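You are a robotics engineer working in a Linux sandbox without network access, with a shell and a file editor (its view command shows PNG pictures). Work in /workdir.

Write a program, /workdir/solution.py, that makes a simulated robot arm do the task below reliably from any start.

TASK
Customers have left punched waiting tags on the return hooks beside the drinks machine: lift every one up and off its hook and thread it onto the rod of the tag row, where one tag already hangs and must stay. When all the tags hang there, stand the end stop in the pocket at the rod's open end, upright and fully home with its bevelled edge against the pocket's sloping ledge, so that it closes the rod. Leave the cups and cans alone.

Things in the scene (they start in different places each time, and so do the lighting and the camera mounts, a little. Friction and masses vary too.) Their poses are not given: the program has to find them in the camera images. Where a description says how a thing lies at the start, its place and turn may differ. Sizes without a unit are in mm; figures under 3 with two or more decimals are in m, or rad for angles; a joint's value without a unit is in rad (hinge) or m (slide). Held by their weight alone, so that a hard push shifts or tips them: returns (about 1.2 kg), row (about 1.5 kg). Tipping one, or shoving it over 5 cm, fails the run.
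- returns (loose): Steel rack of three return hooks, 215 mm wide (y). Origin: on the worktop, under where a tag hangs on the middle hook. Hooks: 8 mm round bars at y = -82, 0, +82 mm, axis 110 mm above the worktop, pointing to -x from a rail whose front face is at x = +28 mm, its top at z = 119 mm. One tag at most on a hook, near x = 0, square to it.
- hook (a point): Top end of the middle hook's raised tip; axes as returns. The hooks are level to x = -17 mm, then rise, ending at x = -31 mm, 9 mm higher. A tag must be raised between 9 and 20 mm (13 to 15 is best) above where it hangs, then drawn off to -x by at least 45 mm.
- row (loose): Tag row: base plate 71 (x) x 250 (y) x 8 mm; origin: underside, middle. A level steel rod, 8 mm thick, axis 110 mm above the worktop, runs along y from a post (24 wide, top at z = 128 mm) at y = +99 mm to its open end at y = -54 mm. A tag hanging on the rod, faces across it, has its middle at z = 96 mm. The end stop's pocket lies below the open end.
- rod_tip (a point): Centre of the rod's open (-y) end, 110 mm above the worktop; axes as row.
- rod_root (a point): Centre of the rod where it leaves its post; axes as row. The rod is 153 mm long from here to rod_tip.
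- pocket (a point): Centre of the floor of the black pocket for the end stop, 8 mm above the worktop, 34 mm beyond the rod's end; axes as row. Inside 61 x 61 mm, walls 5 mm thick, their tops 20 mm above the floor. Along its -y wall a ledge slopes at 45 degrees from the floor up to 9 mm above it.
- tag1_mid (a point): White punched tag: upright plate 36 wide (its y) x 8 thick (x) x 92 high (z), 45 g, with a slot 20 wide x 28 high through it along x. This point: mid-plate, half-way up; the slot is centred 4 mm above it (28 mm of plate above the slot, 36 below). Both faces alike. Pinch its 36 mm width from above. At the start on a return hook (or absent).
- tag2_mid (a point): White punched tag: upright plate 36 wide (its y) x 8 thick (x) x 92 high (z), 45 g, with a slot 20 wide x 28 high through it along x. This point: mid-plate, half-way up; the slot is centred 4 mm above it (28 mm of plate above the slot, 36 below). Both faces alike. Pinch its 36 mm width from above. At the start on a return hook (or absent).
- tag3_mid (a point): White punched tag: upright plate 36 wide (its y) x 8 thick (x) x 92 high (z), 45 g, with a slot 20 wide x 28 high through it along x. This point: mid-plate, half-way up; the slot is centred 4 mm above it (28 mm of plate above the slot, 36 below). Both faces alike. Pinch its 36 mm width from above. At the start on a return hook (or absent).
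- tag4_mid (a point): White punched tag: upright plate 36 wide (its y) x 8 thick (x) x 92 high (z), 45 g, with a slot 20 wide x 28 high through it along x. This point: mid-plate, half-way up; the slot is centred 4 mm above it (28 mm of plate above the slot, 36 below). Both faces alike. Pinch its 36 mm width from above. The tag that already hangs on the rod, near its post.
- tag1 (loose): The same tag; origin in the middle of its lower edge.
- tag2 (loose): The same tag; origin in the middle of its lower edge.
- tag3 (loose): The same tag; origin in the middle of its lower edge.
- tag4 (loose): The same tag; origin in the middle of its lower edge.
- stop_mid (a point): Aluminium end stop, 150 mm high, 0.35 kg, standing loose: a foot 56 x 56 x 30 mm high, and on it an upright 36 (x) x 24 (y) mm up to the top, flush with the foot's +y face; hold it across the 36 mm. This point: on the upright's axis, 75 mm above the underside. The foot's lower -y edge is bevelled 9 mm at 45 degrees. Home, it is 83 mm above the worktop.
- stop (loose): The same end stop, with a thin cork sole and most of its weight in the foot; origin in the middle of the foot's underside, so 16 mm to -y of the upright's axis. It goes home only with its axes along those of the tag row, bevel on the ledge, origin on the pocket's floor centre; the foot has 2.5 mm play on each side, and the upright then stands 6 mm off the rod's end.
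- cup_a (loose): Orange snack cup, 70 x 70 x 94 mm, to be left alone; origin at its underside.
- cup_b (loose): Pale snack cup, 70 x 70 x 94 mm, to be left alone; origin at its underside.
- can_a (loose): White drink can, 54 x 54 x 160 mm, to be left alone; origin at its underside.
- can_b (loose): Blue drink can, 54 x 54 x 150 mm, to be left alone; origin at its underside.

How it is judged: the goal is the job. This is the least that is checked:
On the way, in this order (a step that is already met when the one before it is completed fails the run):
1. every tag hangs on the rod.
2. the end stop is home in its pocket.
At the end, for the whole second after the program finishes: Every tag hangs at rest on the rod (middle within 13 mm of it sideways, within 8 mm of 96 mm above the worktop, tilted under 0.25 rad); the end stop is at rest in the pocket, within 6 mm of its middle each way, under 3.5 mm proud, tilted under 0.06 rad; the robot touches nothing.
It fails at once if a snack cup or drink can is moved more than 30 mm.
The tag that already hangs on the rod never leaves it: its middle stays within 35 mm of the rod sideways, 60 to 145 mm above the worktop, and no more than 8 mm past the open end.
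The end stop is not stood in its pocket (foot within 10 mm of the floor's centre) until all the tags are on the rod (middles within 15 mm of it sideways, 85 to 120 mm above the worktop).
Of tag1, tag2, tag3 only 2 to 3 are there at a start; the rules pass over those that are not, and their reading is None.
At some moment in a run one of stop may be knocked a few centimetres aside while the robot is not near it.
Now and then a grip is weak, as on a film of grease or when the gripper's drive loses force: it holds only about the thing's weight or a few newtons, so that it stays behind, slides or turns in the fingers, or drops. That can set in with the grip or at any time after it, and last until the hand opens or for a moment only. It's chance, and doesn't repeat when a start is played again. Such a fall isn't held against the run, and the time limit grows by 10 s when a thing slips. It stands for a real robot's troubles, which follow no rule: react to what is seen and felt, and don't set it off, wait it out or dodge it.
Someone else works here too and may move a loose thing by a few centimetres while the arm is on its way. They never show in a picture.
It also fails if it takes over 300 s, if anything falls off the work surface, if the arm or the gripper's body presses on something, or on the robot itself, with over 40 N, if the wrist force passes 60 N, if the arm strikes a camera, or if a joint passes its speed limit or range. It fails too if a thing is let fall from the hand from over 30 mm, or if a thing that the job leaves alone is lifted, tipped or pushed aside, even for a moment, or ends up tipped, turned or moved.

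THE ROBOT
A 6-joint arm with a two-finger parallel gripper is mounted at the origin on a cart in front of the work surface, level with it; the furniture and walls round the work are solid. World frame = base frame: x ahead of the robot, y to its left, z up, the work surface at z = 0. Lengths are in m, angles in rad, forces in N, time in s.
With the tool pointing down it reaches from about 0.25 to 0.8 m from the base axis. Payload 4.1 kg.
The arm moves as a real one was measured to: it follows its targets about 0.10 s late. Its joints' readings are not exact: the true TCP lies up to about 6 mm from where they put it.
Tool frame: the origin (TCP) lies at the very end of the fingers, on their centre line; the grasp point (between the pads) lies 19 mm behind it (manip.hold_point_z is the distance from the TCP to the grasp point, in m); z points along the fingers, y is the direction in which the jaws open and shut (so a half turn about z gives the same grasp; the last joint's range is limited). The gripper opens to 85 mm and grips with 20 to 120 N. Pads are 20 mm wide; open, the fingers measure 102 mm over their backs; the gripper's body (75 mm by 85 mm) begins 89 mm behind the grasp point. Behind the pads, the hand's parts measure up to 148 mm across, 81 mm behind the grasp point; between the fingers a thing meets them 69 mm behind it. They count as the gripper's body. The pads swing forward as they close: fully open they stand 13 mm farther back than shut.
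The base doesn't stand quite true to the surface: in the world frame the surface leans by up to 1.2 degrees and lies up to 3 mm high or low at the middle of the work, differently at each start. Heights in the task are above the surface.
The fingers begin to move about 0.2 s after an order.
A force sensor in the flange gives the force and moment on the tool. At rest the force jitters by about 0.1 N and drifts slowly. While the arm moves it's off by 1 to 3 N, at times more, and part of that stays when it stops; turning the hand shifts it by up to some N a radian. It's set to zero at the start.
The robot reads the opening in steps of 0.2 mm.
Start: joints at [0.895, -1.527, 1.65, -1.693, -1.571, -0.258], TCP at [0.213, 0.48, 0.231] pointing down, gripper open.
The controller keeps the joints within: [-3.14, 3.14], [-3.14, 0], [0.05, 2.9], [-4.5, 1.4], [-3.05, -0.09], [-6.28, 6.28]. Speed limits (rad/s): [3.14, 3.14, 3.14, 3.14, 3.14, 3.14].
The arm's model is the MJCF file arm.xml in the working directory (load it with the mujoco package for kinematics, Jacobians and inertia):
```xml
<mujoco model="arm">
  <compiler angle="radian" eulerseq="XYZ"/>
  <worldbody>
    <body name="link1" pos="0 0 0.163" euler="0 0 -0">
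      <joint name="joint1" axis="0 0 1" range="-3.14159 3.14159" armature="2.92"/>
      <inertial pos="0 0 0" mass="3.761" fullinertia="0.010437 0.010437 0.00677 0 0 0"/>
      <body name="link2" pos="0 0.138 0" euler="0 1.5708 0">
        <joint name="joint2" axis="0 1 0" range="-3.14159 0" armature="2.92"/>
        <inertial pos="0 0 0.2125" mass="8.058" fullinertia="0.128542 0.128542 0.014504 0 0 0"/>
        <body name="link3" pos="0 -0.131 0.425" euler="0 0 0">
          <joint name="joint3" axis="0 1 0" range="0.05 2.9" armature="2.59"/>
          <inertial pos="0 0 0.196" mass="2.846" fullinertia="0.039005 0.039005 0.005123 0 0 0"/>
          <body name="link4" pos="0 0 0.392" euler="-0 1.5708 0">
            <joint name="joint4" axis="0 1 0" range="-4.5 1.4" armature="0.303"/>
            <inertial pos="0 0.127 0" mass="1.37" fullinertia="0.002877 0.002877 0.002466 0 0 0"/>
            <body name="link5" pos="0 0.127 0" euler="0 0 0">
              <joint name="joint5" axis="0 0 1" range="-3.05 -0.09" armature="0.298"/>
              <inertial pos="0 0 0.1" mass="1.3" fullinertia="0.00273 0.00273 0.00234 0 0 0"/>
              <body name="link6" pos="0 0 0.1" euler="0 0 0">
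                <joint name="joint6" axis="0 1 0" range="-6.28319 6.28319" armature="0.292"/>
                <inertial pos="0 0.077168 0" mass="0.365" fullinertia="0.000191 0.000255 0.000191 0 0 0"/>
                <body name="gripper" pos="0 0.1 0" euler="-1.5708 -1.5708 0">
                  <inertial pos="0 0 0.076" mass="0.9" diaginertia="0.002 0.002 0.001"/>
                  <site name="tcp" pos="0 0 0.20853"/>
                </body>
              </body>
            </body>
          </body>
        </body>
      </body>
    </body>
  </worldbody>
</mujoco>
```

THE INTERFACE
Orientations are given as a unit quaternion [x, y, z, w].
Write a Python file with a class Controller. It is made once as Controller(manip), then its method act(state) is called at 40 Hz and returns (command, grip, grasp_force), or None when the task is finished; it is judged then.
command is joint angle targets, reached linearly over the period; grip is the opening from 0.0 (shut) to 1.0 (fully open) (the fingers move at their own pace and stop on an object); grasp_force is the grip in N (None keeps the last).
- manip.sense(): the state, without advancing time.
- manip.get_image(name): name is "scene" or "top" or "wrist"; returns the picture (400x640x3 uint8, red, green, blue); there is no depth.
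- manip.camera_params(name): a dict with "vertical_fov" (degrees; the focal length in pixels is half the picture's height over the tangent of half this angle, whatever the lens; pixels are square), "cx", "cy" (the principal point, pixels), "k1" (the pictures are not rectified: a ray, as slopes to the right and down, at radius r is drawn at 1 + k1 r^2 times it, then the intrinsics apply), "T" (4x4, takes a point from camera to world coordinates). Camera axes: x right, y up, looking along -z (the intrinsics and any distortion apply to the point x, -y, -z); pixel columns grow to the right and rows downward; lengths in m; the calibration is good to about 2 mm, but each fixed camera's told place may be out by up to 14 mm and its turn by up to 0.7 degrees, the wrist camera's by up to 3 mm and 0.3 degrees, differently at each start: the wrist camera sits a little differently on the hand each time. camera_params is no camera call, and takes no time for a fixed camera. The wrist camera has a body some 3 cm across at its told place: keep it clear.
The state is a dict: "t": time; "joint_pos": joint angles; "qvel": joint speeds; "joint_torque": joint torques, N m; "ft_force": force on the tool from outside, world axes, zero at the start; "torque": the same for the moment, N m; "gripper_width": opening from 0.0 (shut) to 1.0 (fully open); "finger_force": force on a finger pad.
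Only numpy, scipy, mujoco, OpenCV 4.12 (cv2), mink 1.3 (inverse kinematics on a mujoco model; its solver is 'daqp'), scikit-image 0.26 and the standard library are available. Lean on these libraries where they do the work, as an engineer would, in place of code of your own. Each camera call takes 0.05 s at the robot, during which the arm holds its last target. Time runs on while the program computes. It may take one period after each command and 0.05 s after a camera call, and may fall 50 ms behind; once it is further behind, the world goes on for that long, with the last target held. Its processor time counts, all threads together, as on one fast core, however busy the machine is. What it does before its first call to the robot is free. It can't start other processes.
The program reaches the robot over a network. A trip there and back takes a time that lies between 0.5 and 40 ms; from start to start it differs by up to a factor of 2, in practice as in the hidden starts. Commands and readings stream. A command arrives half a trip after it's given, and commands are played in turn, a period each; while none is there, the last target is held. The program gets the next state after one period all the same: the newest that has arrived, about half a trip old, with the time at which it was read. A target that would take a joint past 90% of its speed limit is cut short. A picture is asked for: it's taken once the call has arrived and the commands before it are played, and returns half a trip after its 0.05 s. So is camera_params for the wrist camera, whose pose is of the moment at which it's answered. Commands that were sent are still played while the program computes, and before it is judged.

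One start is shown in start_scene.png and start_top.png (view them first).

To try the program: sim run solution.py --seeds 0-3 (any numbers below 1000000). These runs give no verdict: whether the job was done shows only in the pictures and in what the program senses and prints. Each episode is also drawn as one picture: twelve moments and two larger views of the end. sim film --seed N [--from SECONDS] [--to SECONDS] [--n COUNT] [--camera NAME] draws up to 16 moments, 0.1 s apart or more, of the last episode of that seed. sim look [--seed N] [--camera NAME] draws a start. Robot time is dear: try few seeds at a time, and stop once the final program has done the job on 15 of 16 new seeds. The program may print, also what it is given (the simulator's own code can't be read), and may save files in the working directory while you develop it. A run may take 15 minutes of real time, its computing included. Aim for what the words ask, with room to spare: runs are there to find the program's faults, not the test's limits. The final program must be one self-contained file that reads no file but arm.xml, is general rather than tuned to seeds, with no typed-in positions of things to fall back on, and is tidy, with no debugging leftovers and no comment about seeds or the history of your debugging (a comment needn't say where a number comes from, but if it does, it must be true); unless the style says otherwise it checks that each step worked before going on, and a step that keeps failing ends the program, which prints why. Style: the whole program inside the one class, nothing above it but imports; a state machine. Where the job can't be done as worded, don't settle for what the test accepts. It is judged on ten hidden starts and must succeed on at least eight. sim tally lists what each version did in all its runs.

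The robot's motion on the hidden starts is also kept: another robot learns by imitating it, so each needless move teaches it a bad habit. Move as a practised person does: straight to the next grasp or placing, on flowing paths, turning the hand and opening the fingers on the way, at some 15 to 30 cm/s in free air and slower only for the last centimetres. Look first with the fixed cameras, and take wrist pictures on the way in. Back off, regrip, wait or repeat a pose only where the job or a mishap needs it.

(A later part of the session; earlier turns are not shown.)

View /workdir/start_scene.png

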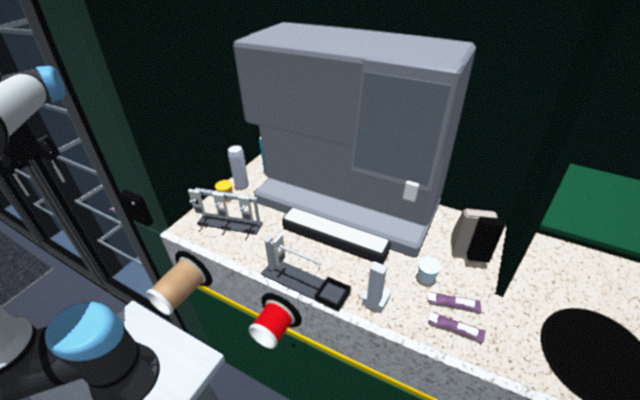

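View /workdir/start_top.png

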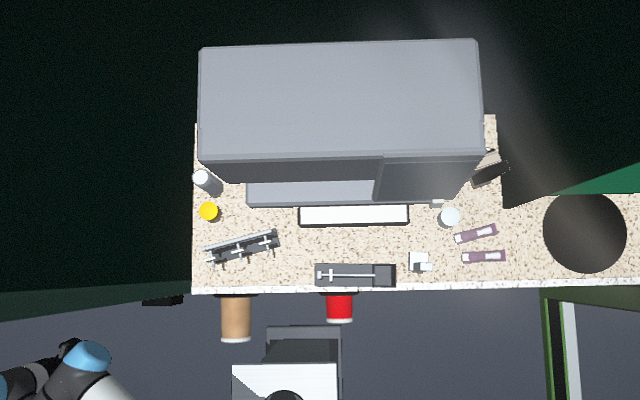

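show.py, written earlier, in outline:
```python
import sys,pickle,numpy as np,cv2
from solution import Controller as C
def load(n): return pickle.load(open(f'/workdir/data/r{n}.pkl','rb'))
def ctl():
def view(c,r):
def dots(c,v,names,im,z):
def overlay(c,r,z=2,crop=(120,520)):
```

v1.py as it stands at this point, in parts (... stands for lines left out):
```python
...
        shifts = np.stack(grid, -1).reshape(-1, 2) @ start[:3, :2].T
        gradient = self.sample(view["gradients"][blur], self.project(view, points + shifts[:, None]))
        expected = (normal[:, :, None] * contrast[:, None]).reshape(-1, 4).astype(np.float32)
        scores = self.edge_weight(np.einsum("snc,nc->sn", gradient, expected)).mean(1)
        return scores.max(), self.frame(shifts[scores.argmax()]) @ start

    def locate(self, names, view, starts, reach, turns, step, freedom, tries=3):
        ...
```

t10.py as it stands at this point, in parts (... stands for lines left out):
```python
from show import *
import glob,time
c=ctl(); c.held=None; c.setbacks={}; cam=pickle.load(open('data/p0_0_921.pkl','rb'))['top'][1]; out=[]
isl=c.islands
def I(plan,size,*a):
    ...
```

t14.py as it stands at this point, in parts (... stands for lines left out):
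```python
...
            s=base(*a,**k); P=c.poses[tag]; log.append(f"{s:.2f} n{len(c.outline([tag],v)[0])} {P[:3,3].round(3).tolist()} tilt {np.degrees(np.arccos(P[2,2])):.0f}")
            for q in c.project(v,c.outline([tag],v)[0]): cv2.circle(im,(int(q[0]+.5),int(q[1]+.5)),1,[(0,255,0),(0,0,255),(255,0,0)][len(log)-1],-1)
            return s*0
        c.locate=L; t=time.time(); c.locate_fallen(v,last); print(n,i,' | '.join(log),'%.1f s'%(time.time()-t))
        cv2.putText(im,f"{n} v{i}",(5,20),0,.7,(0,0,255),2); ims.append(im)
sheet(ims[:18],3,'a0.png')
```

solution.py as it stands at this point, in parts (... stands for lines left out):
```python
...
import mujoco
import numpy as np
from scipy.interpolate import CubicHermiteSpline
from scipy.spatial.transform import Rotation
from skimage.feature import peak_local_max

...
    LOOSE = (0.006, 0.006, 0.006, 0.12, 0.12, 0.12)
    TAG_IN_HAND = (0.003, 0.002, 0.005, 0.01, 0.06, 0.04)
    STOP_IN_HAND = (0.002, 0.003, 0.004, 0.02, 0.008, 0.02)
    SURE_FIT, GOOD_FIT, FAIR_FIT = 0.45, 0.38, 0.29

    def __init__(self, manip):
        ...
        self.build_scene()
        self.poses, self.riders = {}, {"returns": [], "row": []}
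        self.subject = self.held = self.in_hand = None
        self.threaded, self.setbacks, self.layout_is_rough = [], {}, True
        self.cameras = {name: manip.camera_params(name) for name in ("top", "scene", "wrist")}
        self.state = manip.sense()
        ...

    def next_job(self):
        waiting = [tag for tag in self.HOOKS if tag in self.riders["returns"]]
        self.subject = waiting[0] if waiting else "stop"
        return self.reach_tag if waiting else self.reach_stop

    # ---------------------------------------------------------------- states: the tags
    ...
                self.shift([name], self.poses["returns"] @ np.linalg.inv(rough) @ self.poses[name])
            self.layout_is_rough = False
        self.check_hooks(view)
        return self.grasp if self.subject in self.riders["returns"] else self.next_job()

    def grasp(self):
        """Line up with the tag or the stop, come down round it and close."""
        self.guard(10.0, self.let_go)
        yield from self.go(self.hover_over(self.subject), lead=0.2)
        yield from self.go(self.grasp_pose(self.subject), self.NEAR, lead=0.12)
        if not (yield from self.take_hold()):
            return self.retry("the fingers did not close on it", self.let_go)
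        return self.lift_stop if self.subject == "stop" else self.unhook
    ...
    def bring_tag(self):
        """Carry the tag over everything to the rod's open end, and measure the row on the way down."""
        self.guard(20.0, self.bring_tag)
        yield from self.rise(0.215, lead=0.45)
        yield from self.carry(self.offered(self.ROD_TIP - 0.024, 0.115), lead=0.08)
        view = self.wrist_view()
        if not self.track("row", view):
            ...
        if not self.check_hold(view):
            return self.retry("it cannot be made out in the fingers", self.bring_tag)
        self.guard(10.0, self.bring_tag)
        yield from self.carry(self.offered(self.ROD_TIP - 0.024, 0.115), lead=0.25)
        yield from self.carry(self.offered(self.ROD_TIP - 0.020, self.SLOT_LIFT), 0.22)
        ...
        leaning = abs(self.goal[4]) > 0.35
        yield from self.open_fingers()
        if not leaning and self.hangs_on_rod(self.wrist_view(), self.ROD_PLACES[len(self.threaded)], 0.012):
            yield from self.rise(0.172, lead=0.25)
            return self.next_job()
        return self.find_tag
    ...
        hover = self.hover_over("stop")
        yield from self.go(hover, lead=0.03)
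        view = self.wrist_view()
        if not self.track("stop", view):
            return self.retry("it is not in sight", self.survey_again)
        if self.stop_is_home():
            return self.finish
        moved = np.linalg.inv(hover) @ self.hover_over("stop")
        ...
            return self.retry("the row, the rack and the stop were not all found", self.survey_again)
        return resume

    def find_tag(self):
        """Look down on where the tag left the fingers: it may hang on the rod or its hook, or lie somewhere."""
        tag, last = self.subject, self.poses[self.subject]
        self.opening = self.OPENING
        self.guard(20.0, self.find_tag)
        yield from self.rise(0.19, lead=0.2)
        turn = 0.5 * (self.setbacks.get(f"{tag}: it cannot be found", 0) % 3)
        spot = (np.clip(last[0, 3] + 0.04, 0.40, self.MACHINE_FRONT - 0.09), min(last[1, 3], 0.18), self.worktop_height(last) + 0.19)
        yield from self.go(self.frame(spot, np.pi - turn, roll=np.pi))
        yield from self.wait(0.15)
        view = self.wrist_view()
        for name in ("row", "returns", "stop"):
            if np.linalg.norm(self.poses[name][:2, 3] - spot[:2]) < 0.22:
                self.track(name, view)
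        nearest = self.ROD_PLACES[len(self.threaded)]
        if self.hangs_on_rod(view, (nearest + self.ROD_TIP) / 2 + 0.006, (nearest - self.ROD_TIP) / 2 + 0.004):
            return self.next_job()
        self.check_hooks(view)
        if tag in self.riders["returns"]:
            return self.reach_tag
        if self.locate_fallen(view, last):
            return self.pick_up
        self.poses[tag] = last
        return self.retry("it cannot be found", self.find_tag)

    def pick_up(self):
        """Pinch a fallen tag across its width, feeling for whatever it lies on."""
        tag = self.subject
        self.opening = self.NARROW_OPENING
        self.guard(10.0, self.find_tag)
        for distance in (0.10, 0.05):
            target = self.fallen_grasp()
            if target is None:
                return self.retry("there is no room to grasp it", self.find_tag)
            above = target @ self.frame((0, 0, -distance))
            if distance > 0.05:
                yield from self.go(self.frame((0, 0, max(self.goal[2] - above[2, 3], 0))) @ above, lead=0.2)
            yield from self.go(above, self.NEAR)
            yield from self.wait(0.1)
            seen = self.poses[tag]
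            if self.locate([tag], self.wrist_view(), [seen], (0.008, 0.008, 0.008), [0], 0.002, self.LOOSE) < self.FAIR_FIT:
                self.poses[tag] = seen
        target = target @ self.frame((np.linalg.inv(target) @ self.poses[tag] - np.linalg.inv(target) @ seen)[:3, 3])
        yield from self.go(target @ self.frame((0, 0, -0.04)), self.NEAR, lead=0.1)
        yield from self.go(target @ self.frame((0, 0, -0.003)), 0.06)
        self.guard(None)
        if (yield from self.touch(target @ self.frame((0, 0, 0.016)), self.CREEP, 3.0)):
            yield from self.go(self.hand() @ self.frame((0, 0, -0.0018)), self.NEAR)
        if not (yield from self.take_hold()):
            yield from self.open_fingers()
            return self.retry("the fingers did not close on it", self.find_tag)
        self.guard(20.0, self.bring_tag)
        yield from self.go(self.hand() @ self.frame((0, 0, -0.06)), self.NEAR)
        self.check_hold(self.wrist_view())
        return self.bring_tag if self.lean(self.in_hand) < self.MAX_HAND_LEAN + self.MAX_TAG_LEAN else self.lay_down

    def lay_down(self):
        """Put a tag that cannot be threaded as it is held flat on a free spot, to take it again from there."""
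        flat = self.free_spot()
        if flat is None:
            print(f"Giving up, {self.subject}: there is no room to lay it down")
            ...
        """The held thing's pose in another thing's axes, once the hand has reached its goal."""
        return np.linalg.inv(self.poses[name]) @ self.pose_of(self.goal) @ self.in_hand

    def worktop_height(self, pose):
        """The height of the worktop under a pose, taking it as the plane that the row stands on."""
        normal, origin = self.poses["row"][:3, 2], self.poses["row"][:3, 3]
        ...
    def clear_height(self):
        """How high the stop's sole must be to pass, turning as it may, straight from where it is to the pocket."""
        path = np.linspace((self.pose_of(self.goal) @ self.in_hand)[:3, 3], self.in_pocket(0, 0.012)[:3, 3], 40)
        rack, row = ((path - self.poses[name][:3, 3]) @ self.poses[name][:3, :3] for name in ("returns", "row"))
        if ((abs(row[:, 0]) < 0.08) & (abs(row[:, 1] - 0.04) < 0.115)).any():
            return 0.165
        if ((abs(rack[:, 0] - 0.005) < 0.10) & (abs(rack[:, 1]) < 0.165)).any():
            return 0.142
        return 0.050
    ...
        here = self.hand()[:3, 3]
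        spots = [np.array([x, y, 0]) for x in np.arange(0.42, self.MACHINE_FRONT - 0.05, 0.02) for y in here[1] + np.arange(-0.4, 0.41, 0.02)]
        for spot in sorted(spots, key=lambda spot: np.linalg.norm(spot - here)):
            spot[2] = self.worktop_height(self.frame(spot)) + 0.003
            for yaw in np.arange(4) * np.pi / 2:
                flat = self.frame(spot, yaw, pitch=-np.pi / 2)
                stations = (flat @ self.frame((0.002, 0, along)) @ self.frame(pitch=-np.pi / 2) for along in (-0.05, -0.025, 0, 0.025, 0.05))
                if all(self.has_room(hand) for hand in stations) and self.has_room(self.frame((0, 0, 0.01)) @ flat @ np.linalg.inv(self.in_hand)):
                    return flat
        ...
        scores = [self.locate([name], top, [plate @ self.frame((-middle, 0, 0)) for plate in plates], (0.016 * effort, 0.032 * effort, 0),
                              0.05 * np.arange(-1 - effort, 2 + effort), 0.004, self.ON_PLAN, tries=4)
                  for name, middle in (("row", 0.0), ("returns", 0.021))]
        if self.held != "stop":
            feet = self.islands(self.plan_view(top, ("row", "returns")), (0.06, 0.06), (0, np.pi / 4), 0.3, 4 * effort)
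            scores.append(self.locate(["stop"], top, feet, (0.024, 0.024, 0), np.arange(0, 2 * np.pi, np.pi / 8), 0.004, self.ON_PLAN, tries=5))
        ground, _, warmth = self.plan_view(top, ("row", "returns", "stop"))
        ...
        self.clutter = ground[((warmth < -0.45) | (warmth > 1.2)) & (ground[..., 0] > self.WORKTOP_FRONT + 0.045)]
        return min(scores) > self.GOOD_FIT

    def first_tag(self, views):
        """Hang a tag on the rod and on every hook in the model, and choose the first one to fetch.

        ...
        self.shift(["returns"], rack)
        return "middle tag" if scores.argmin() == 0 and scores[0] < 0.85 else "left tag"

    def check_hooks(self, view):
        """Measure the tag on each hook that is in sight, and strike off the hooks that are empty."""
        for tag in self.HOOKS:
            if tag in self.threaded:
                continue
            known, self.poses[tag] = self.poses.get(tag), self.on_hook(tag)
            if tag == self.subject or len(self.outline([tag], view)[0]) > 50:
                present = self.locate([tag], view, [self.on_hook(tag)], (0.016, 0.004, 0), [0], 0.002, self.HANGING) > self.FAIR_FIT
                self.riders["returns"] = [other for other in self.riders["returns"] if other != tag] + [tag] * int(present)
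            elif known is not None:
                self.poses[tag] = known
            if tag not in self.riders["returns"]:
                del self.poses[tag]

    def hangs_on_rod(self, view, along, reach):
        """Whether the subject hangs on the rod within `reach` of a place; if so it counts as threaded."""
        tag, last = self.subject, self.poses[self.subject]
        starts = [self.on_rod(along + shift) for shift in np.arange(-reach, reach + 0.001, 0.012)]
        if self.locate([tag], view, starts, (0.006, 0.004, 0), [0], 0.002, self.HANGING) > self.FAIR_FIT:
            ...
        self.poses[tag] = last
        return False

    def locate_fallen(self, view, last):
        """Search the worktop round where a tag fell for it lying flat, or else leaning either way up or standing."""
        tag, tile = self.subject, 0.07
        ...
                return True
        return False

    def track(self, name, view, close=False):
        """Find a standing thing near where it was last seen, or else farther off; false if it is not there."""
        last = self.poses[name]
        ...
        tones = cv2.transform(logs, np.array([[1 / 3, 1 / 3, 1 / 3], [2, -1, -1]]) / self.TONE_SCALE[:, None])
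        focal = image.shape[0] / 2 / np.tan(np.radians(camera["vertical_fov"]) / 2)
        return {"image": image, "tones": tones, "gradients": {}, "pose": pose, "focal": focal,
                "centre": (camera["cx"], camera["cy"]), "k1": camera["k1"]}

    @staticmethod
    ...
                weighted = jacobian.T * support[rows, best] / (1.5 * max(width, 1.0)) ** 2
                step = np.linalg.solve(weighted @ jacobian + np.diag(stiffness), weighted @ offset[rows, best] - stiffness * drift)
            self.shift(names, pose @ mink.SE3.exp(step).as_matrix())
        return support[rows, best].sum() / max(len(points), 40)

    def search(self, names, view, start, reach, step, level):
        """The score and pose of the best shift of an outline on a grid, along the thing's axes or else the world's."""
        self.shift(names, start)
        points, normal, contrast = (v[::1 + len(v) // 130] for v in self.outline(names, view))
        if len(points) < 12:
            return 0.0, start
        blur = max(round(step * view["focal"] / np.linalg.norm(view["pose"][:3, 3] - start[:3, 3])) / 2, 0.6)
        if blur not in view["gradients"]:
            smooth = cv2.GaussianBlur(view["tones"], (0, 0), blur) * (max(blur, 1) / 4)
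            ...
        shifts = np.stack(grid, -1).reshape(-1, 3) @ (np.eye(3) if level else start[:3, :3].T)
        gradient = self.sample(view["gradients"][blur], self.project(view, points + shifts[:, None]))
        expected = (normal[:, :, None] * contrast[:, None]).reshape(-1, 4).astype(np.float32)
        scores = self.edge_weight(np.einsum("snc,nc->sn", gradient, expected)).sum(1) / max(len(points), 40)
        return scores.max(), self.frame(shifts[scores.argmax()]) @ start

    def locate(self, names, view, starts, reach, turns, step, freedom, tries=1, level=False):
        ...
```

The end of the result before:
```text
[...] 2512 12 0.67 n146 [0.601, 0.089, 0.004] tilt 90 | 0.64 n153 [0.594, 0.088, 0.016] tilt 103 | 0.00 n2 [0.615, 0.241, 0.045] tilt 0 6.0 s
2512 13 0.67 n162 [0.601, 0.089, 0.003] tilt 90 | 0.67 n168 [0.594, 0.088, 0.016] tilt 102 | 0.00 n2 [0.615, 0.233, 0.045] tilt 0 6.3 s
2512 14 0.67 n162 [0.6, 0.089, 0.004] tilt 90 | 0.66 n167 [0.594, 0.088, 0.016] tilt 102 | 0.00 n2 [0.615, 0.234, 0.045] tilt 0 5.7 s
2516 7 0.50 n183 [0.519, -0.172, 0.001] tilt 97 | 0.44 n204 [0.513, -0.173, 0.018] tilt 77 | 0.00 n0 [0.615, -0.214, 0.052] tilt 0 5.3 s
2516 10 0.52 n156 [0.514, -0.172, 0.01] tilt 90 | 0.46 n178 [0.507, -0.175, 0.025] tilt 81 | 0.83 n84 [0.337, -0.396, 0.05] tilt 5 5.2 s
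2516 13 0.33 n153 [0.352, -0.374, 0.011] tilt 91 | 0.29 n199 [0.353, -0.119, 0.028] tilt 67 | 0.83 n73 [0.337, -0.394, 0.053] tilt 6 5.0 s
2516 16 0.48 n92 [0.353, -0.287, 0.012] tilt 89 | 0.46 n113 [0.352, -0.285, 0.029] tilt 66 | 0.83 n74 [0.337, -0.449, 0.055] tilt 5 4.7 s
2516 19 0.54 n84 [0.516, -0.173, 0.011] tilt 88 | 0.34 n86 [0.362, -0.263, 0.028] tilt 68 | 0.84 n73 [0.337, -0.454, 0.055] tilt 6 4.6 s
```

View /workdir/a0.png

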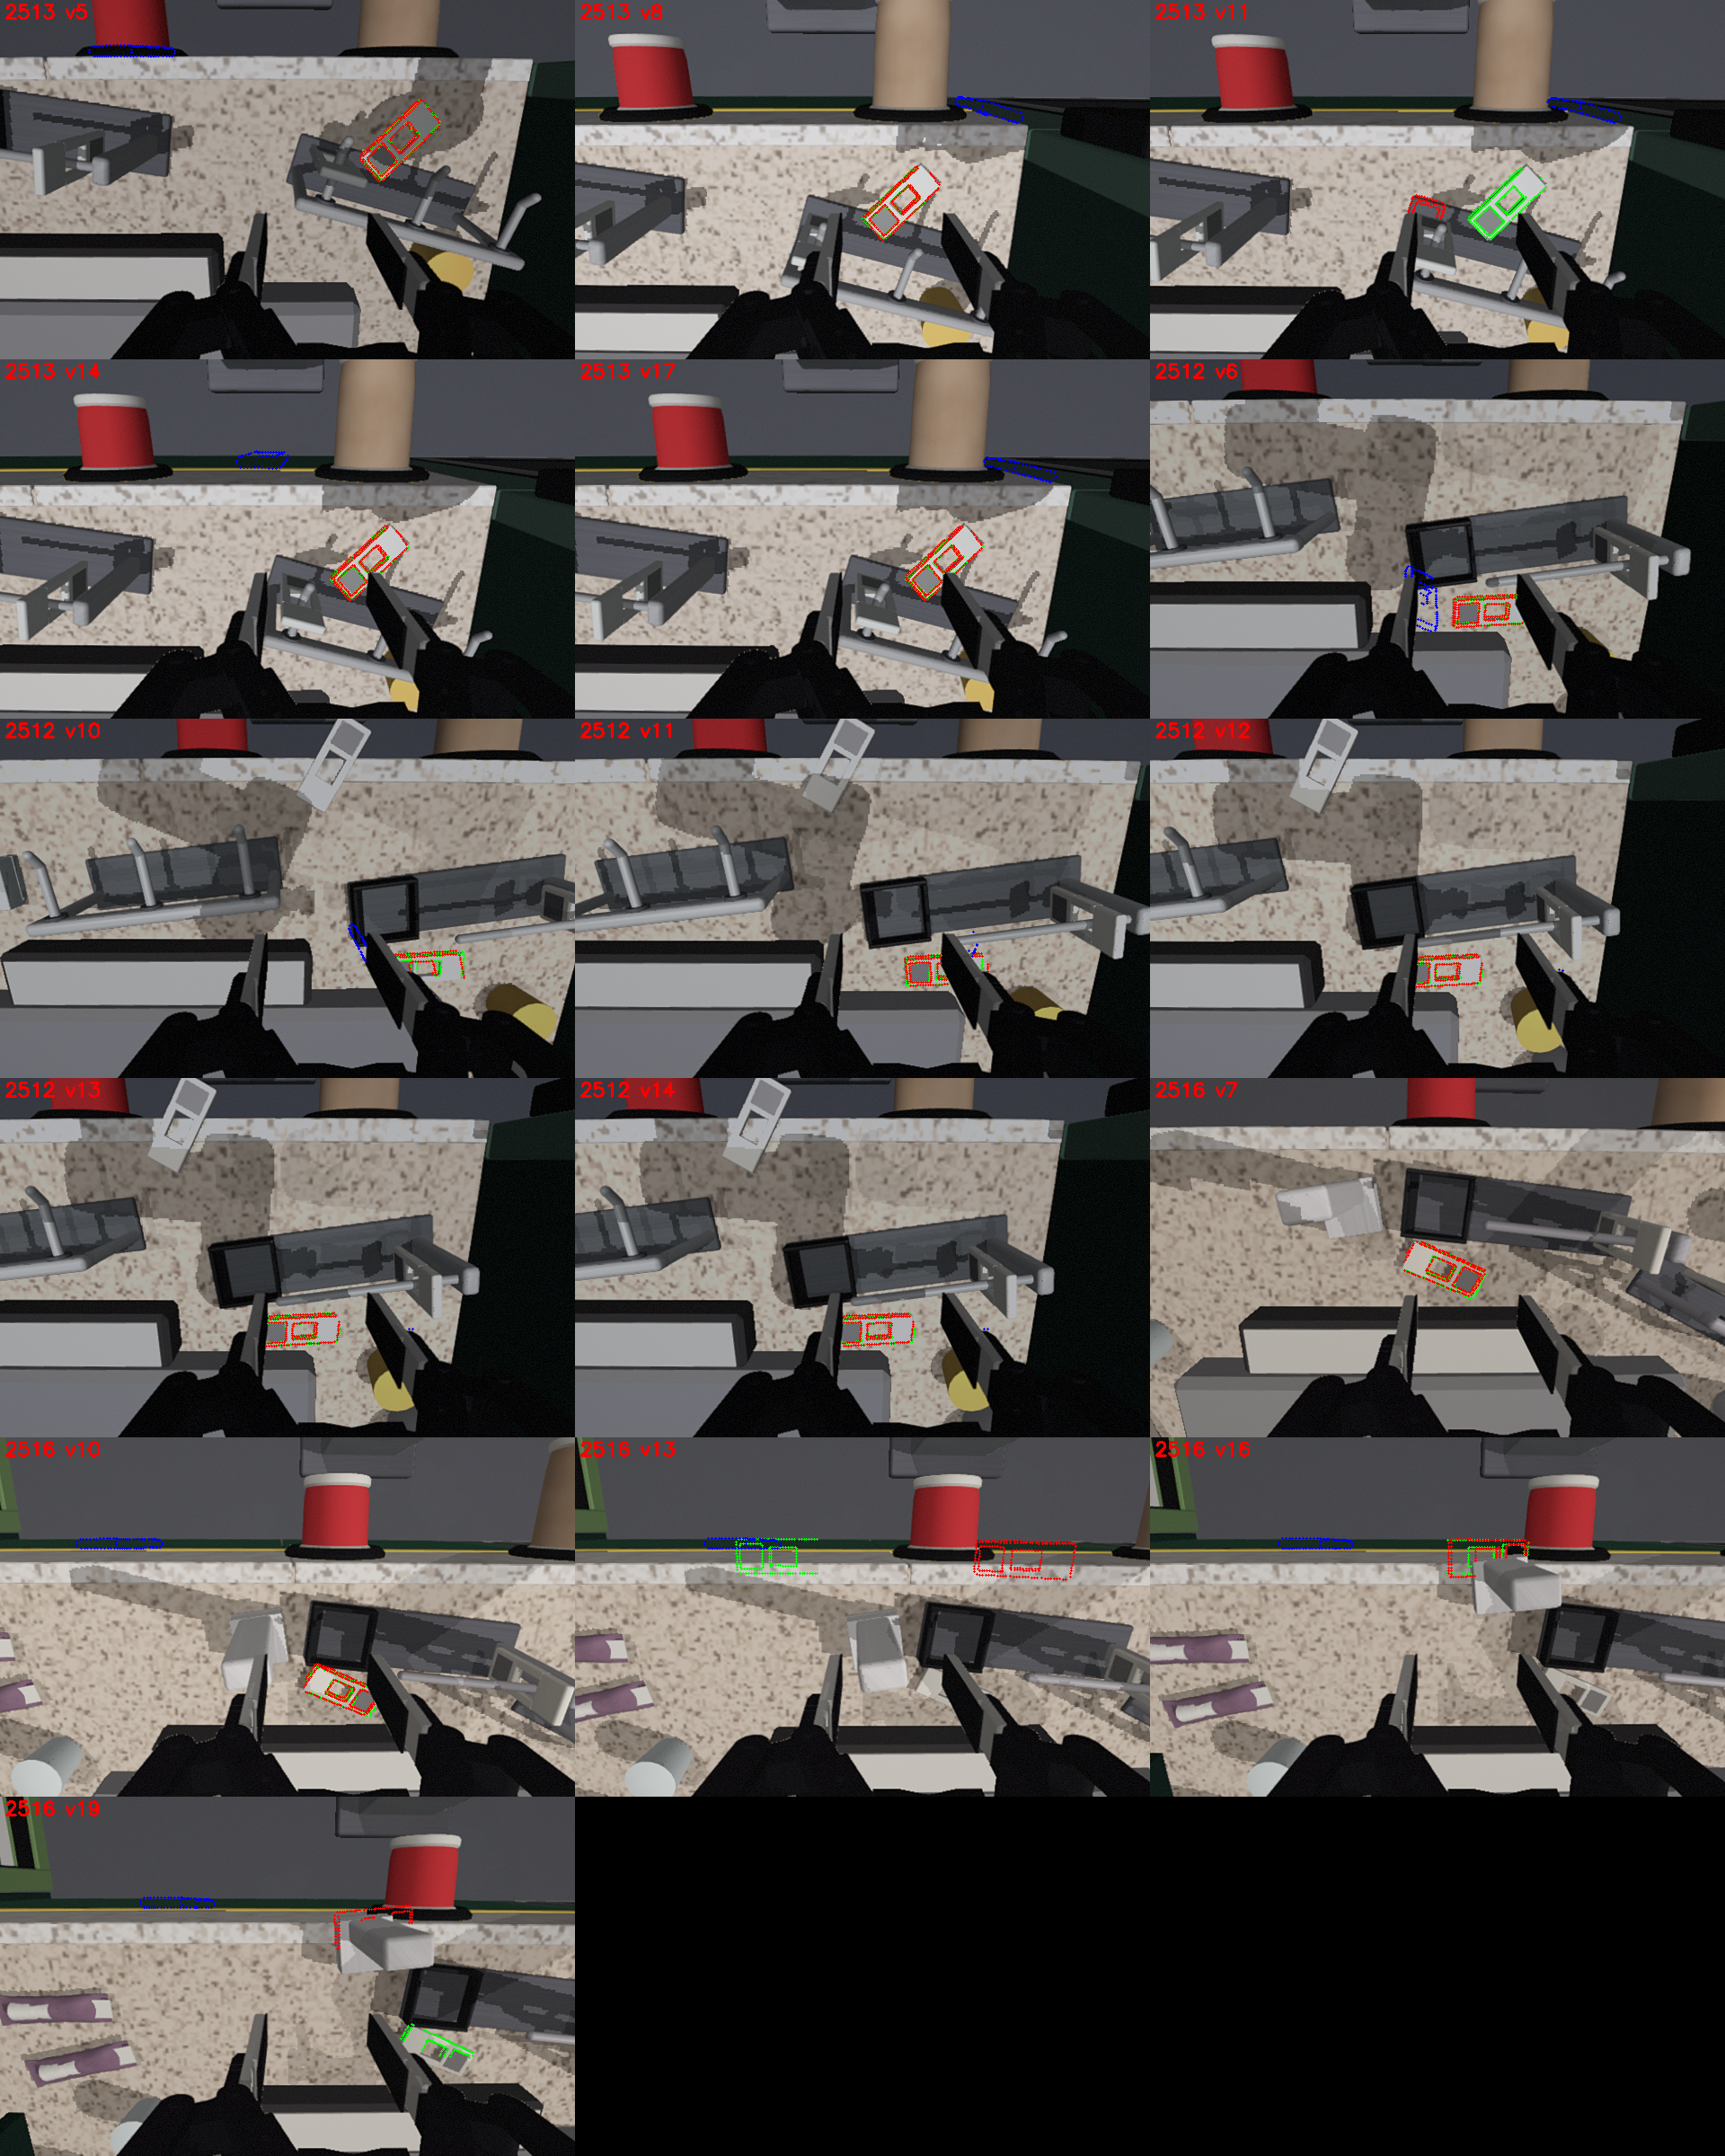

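```bash
cd /workdir && cp solution.py v2.py && python3 - <<'E'
s=open('solution.py').read()
def rep(a,b,n=1):
    global s
    assert s.count(a)==n,(a,s.count(a))
    s=s.replace(a,b)
# evidence floor travels with the view
rep('''"centre": (camera["cx"], camera["cy"]), "k1": camera["k1"]}''','''"centre": (camera["cx"], camera["cy"]), "k1": camera["k1"], "least points": 40}''')
rep("return support[rows, best].sum() / max(len(points), 40)",'return support[rows, best].sum() / max(len(points), view["least points"])')
rep('''        points, normal, contrast = (v[::1 + len(v) // 130] for v in self.outline(names, view))
        if len(points) < 12:
            return 0.0, start
''','''        outline = self.outline(names, view)
        points, normal, contrast = (v[::1 + len(v) // 130] for v in outline)
        if len(points) < 12:
            return 0.0, start
''')
rep('''        scores = self.edge_weight(np.einsum("snc,nc->sn", gradient, expected)).sum(1) / max(len(points), 40)
        return scores.max(), self.frame''','''        scores = self.edge_weight(np.einsum("snc,nc->sn", gradient, expected)).mean(1)
        return scores.max() * min(len(outline[0]) / view["least points"], 1), self.frame''')
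a=s.index('    def locate_fallen'); b=s.index('    def track(')
s=s[:a]+'''    def locate_fallen(self, view):
        """Search the worktop under the hand for the subject lying flat, or else leaning either way up."""
        view, tile = {**view, "least points": 150}, 0.07
        floor, middle = self.worktop_height(view["hand"]), view["hand"][1, 3]
        for pitches, margin in ((90,), 0.01), ((68, 112), 0.03), ((25, 45, 135, 155), 0.07):
            places = itertools.product(np.arange(self.WORKTOP_FRONT + margin, self.MACHINE_FRONT + 0.02, tile),
                                       middle + tile * np.arange(-2, 3))
            starts = [self.frame((*place, floor + 0.007 + 0.042 * abs(np.cos(pitch))), yaw, -pitch)
                      for place, pitch, yaw in itertools.product(places, np.radians(pitches), np.arange(24) * np.pi / 12)]
            if self.locate([self.subject], view, starts, (tile / 2, tile / 2, 0), [0], 0.005, self.LOOSE, 16, level=True) > self.GOOD_FIT:
                return True
        return False

'''+s[b:]
rep("    SURE_FIT, GOOD_FIT, FAIR_FIT = 0.45, 0.38, 0.29","    GOOD_FIT, FAIR_FIT = 0.38, 0.29")
a=s.index('    def find_tag'); b=s.index('    def lay_down')
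s=s[:a]+'''    def find_tag(self):
        """Look down on where the tag left the fingers: it may hang on the rod or its hook, or lie somewhere."""
        tag, last = self.subject, self.poses[self.subject]
        self.opening = self.OPENING
        self.guard(20.0, self.find_tag)
        yield from self.rise(0.19, lead=0.2)
        misses = self.setbacks.get(f"{tag}: it cannot be found", 0)
        aside = 0.08 * ((misses + 1) // 2) * (-1) ** misses
        spot = (self.MACHINE_FRONT - 0.09, min(last[1, 3] + aside, self.WALL_CLEAR - 0.05), self.worktop_height(last) + 0.19)
        yield from self.go(self.frame(spot, np.pi, roll=np.pi))
        yield from self.wait(0.15)
        view = self.wrist_view()
        for name in ("row", "returns", "stop"):
            if np.linalg.norm(self.poses[name][:2, 3] - spot[:2]) < 0.22:
                self.track(name, view)
        if np.linalg.norm((self.on_rod(0) - last)[:3, 3]) < 0.08:
            free = self.ROD_PLACES[len(self.threaded)] + 0.01 - self.ROD_TIP
            if self.hangs_on_rod(view, self.ROD_TIP + free / 2, free / 2):
                return self.next_job()
        if np.linalg.norm((self.on_hook(tag) - last)[:3, 3]) < 0.05 and self.hangs_on_hook(tag, view):
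            return self.reach_tag
        if self.locate_fallen(view):
            return self.pick_up
        self.poses[tag] = last
        return self.retry("it cannot be found", self.find_tag)

    def pick_up(self):
        """Pinch a fallen tag across its width, feeling for whatever it lies on."""
        tag = self.subject
        self.opening = self.NARROW_OPENING
        self.guard(10.0, self.find_tag)
        for distance in (0.11, 0.06):
            target = self.fallen_grasp()
            if target is None:
                return self.retry("there is no room to grasp it", self.find_tag)
            above = target @ self.frame((0, 0, -distance))
            if distance > 0.1:
                yield from self.go(self.frame((0, 0, max(self.goal[2] - above[2, 3], 0))) @ above, lead=0.2)
            yield from self.go(above, self.NEAR)
            yield from self.wait(0.1)
            expected = self.poses[tag]
            if self.locate([tag], self.wrist_view(), [expected], (0.01, 0.01, 0.01), [0], 0.002, self.LOOSE) < self.FAIR_FIT:
                self.poses[tag] = expected
                return self.retry("it cannot be found", self.find_tag)
        target = self.frame((self.poses[tag] - expected)[:3, 3]) @ target
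        yield from self.go(target @ self.frame((0, 0, -0.04)), self.NEAR, lead=0.1)
        yield from self.go(target @ self.frame((0, 0, -0.003)), 0.06)
        self.guard(None)
        if (yield from self.touch(target @ self.frame((0, 0, 0.016)), self.CREEP, 3.0)):
            yield from self.go(self.hand() @ self.frame((0, 0, -0.0018)), self.NEAR)
        if not (yield from self.take_hold()):
            yield from self.open_fingers()
            return self.retry("the fingers did not close on it", self.find_tag)
        self.guard(20.0, self.bring_tag)
        yield from self.go(self.hand() @ self.frame((0, 0, -0.06)), self.NEAR)
        self.check_hold(self.wrist_view())
        return self.bring_tag if self.lean(self.in_hand) < self.MAX_HAND_LEAN + self.MAX_TAG_LEAN else self.lay_down

'''+s[b:]
a=s.index('    def check_hooks'); b=s.index('    def hangs_on_rod')
s=s[:a]+'''    def check_hooks(self, view):
        """Measure the tag on each hook that is in sight, and strike off the hooks that are empty."""
        for tag in self.HOOKS:
            if tag not in self.threaded:
                self.poses[tag] = self.on_hook(tag)
                if tag == self.subject or len(self.outline([tag], view)[0]) > 50:
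                    self.hangs_on_hook(tag, view)
                if tag not in self.riders["returns"]:
                    del self.poses[tag]

    def hangs_on_hook(self, tag, view):
        """Whether a tag hangs on its hook; if so it counts as waiting."""
        present = self.locate([tag], view, [self.on_hook(tag)], (0.016, 0.004, 0), [0], 0.002, self.HANGING) > self.FAIR_FIT
        self.riders["returns"] = [other for other in self.riders["returns"] if other != tag] + [tag] * int(present)
        return present

'''+s[b:]
rep('''        return self.grasp if self.subject in self.riders["returns"] else self.next_job()
''','''        if self.subject in self.riders["returns"]:
            return self.grasp
        if self.subject not in self.touched:
            return self.next_job()
        self.poses[self.subject] = self.on_hook(self.subject)
        return self.retry("it has left its hook", self.find_tag)
''')
rep('''self.threaded, self.setbacks, self.layout_is_rough = [], {}, True''','''self.touched, self.threaded, self.setbacks = set(), [], {}
        self.layout_is_rough, self.clutter, self.ruled_out = True, None, None''')
rep('''        self.guard(10.0, self.let_go)
        yield from self.go(self.hover_over(self.subject), lead=0.2)
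''','''        self.guard(10.0, self.let_go)
        self.touched.add(self.subject)
        yield from self.go(self.hover_over(self.subject), lead=0.2)
''')
rep('''        self.subject = waiting[0] if waiting else "stop"
''','''        if not waiting and len(self.threaded) < len(self.HOOKS) - 1:
            self.riders["returns"] = [tag for tag in self.HOOKS if tag not in self.threaded]
            self.poses.update({tag: self.on_hook(tag) for tag in self.riders["returns"]})
            self.subject = self.riders["returns"][0]
            return self.retry("fewer than two tags were found", self.reach_tag)
        self.subject = waiting[0] if waiting else "stop"
''')
rep('''        if not self.track("stop", view):
            return self.retry("it is not in sight"''','''        if not self.track("stop", view):
            self.ruled_out = hover[:2, 3]
            return self.retry("it is not in sight"''')
a=s.index('        if self.held != "stop":\n            feet'); b=s.index('    def first_tag')
s=s[:a]+'''        found = min(scores) > self.GOOD_FIT
        if self.held != "stop":
            feet = self.islands(self.plan_view(top, ("row", "returns")), (0.06, 0.06), (0, np.pi / 4), 0.3, 3 * effort)
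            if self.ruled_out is not None:
                feet = [foot for foot in feet if np.linalg.norm(foot[:2, 3] - self.ruled_out) > 0.05] or feet
            turns = np.arange(16) * np.pi / 8
            found &= self.locate(["stop"], top, feet, (0.024, 0.024, 0), turns, 0.004, self.ON_PLAN, tries=5) > self.FAIR_FIT
        ground, _, warmth = self.plan_view(top, ("row", "returns", "stop"))
        warmth = cv2.blur(warmth, (5, 5))
        strange = ((warmth < -0.45) | (warmth > 1.2)) & (ground[..., 0] > self.WORKTOP_FRONT + 0.045)
        self.clutter = self.in_axes_of("row", ground[strange])
        return found

'''+s[b:]
rep('''        rack, row = ((path - self.poses[name][:3, 3]) @ self.poses[name][:3, :3] for name in ("returns", "row"))
        if ((abs(row[:, 0]) < 0.08) & (abs(row[:, 1] - 0.04) < 0.115)).any():
            return 0.165
''','''        rack, row = self.in_axes_of("returns", path), self.in_axes_of("row", path)
        if ((abs(row[:, 0]) < 0.08) & (abs(row[:, 1] - 0.04) < 0.115)).any() or self.near_clutter(path[8:-8], 0.045):
            return 0.170
''')
rep('''    def worktop_height(self, pose):''','''    def in_axes_of(self, name, points):
        return (points - self.poses[name][:3, 3]) @ self.poses[name][:3, :3]

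    def near_clutter(self, points, distance):
        """Whether a cup, a can or anything else seen in the survey stands this near to any of the points."""
        return (cdist(self.in_axes_of("row", points)[:, :2], self.clutter[:, :2]) < distance).any()

    def worktop_height(self, pose):''')
rep('''            spot[2] = self.worktop_height(self.frame(spot)) + 0.003
''','''            spot[2] = self.worktop_height(self.frame(spot)) + 0.003
            if self.near_clutter(spot[None], 0.06):
                continue
''')
rep("from scipy.spatial.transform","from scipy.spatial.distance import cdist\nfrom scipy.spatial.transform")
rep("yield from self.rise(0.215, lead=0.45)","yield from self.rise(0.220, lead=0.45)")
rep("self.offered(self.ROD_TIP - 0.024, 0.115)","self.offered(self.ROD_TIP - 0.024, 0.120)",2)
rep("yield from self.rise(0.172, lead=0.25)","yield from self.rise(0.180, lead=0.25)")
open('solution.py','w').write(s)
E
sed -i 's/c.locate_fallen(v,last)/c.locate_fallen(v)/' t14.py
cat > t15.py <<'E'
from show import *
import glob,time
c=ctl(); c.held=None; c.setbacks={}; c.ruled_out=None; cam=pickle.load(open('data/p0_0_921.pkl','rb'))['top'][1]; out=[]; S=[]
P0=[pickle.load(open(f,'rb'))['top'] for f in sorted(glob.glob('data/p0*'))]
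items=[('p0',*p) for p in P0]+[(f[5:8],cv2.imread(f)[:,:,::-1].copy(),cam) for f in sorted(glob.glob('tops/*'))]
old=np.load('t12.npy')
for n,(name,im,cm) in enumerate(items):
    c.poses={}; c.riders={}; v=c.make_view(im,cm,cm['T']); ok=c.find_layout(v)
    ref=old[(old[:,0]==n)&(old[:,4]>0)][0,5:7]
    if not ok or np.linalg.norm(ref-c.poses['stop'][:2,3])>.02: print('BAD',name,ok)
    c.goal=c.coordinates(c.grasp_pose('stop')); c.in_hand=np.linalg.inv(c.grasp_pose('stop'))@c.poses['stop']
    h=c.clear_height(); cl=c.clutter; c.clutter=cl[:0]; h0=c.clear_height(); S.append((h0,h))
    if h!=h0:
        o=cv2.resize(im[:,:,::-1],None,fx=1.5,fy=1.5)
        for q in c.project(v,cl@c.poses['row'][:3,:3].T+c.poses['row'][:3,3]): o[int(np.clip(q[1]*1.5+.5,0,599)),int(np.clip(q[0]*1.5+.5,0,959))]=(255,0,255)
        o=o[270:480,250:750].copy(); cv2.putText(o,f'{name} {h0}',(2,14),0,.5,(0,255,255),1); out.append(o)
import collections; print(collections.Counter(S)); sheet(out,4,'a1.png')
E
python3 t14.py 2513 2512 2516 & python3 t15.py; wait
```

View /workdir/a1.png

```text
Counter({(0.05, 0.05): 88, (0.142, 0.142): 54, (0.142, 0.17): 4, (0.05, 0.17): 2})
2513 5 0.59 n207 [0.451, 0.146, 0.01] tilt 96 | 0.60 n222 [0.448, 0.143, 0.019] tilt 103 | 0.47 n189 [0.449, 0.134, 0.036] tilt 123 5.7 s
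2513 8 0.60 n181 [0.448, 0.145, 0.015] tilt 97 | 0.30 n158 [0.364, 0.008, 0.02] tilt 73 | 0.48 n196 [0.443, 0.141, 0.036] tilt 123 4.5 s
2513 11 0.63 n181 [0.447, 0.144, 0.017] tilt 98 | 0.58 n199 [0.446, 0.143, 0.022] tilt 107 | 0.49 n194 [0.444, 0.137, 0.036] tilt 125 4.3 s
2513 14 0.60 n172 [0.448, 0.144, 0.015] tilt 95 | 0.60 n203 [0.446, 0.143, 0.022] tilt 106 | 0.50 n164 [0.436, 0.141, 0.039] tilt 50 4.2 s
2513 17 0.62 n175 [0.448, 0.144, 0.017] tilt 96 | 0.60 n204 [0.446, 0.143, 0.022] tilt 106 | 0.49 n179 [0.444, 0.136, 0.037] tilt 126 5.2 s
2512 6 0.67 n180 [0.6, 0.089, 0.004] tilt 93 | 0.41 n90 [0.56, 0.122, 0.017] tilt 109 | 0.29 n154 [0.561, 0.064, 0.034] tilt 131 4.9 s
2512 10 0.52 n112 [0.599, 0.085, 0.005] tilt 91 | 0.32 n154 [0.529, 0.034, 0.023] tilt 70 | 0.37 n94 [0.585, 0.074, 0.032] tilt 46 5.5 s
2512 11 0.58 n139 [0.6, 0.088, 0.003] tilt 92 | 0.39 n84 [0.559, 0.111, 0.021] tilt 115 | 0.28 n119 [0.533, 0.011, 0.035] tilt 49 4.8 s
2512 12 0.64 n154 [0.601, 0.088, 0.002] tilt 96 | 0.28 n122 [0.562, 0.106, 0.023] tilt 70 | 0.49 n143 [0.585, 0.081, 0.033] tilt 127 4.7 s
2512 13 0.67 n160 [0.601, 0.088, 0.004] tilt 92 | 0.34 n149 [0.562, 0.094, 0.023] tilt 71 | 0.46 n180 [0.586, 0.09, 0.031] tilt 52 5.3 s
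2512 14 0.65 n170 [0.601, 0.088, 0.002] tilt 96 | 0.35 n155 [0.562, 0.095, 0.022] tilt 71 | 0.48 n160 [0.586, 0.079, 0.032] tilt 129 5.4 s
2516 7 0.50 n183 [0.519, -0.172, 0.001] tilt 97 | 0.43 n206 [0.512, -0.173, 0.019] tilt 77 | 0.32 n193 [0.506, -0.174, 0.036] tilt 126 4.8 s
2516 10 0.33 n156 [0.353, -0.37, 0.011] tilt 88 | 0.46 n178 [0.506, -0.175, 0.025] tilt 80 | 0.33 n167 [0.495, -0.188, 0.037] tilt 50 4.5 s
2516 13 0.32 n163 [0.365, -0.397, 0.004] tilt 91 | 0.31 n160 [0.353, -0.13, 0.03] tilt 67 | 0.20 n102 [0.449, -0.205, 0.04] tilt 44 4.8 s
2516 16 0.26 n180 [0.352, -0.462, 0.013] tilt 90 | 0.26 n163 [0.365, -0.415, 0.016] tilt 65 | 0.25 n110 [0.455, -0.216, 0.052] tilt 153 4.6 s
2516 19 0.32 n182 [0.352, -0.466, 0.012] tilt 93 | 0.26 n145 [0.364, -0.506, 0.022] tilt 114 | 0.20 n145 [0.447, -0.202, 0.042] tilt 45 4.8 s
```

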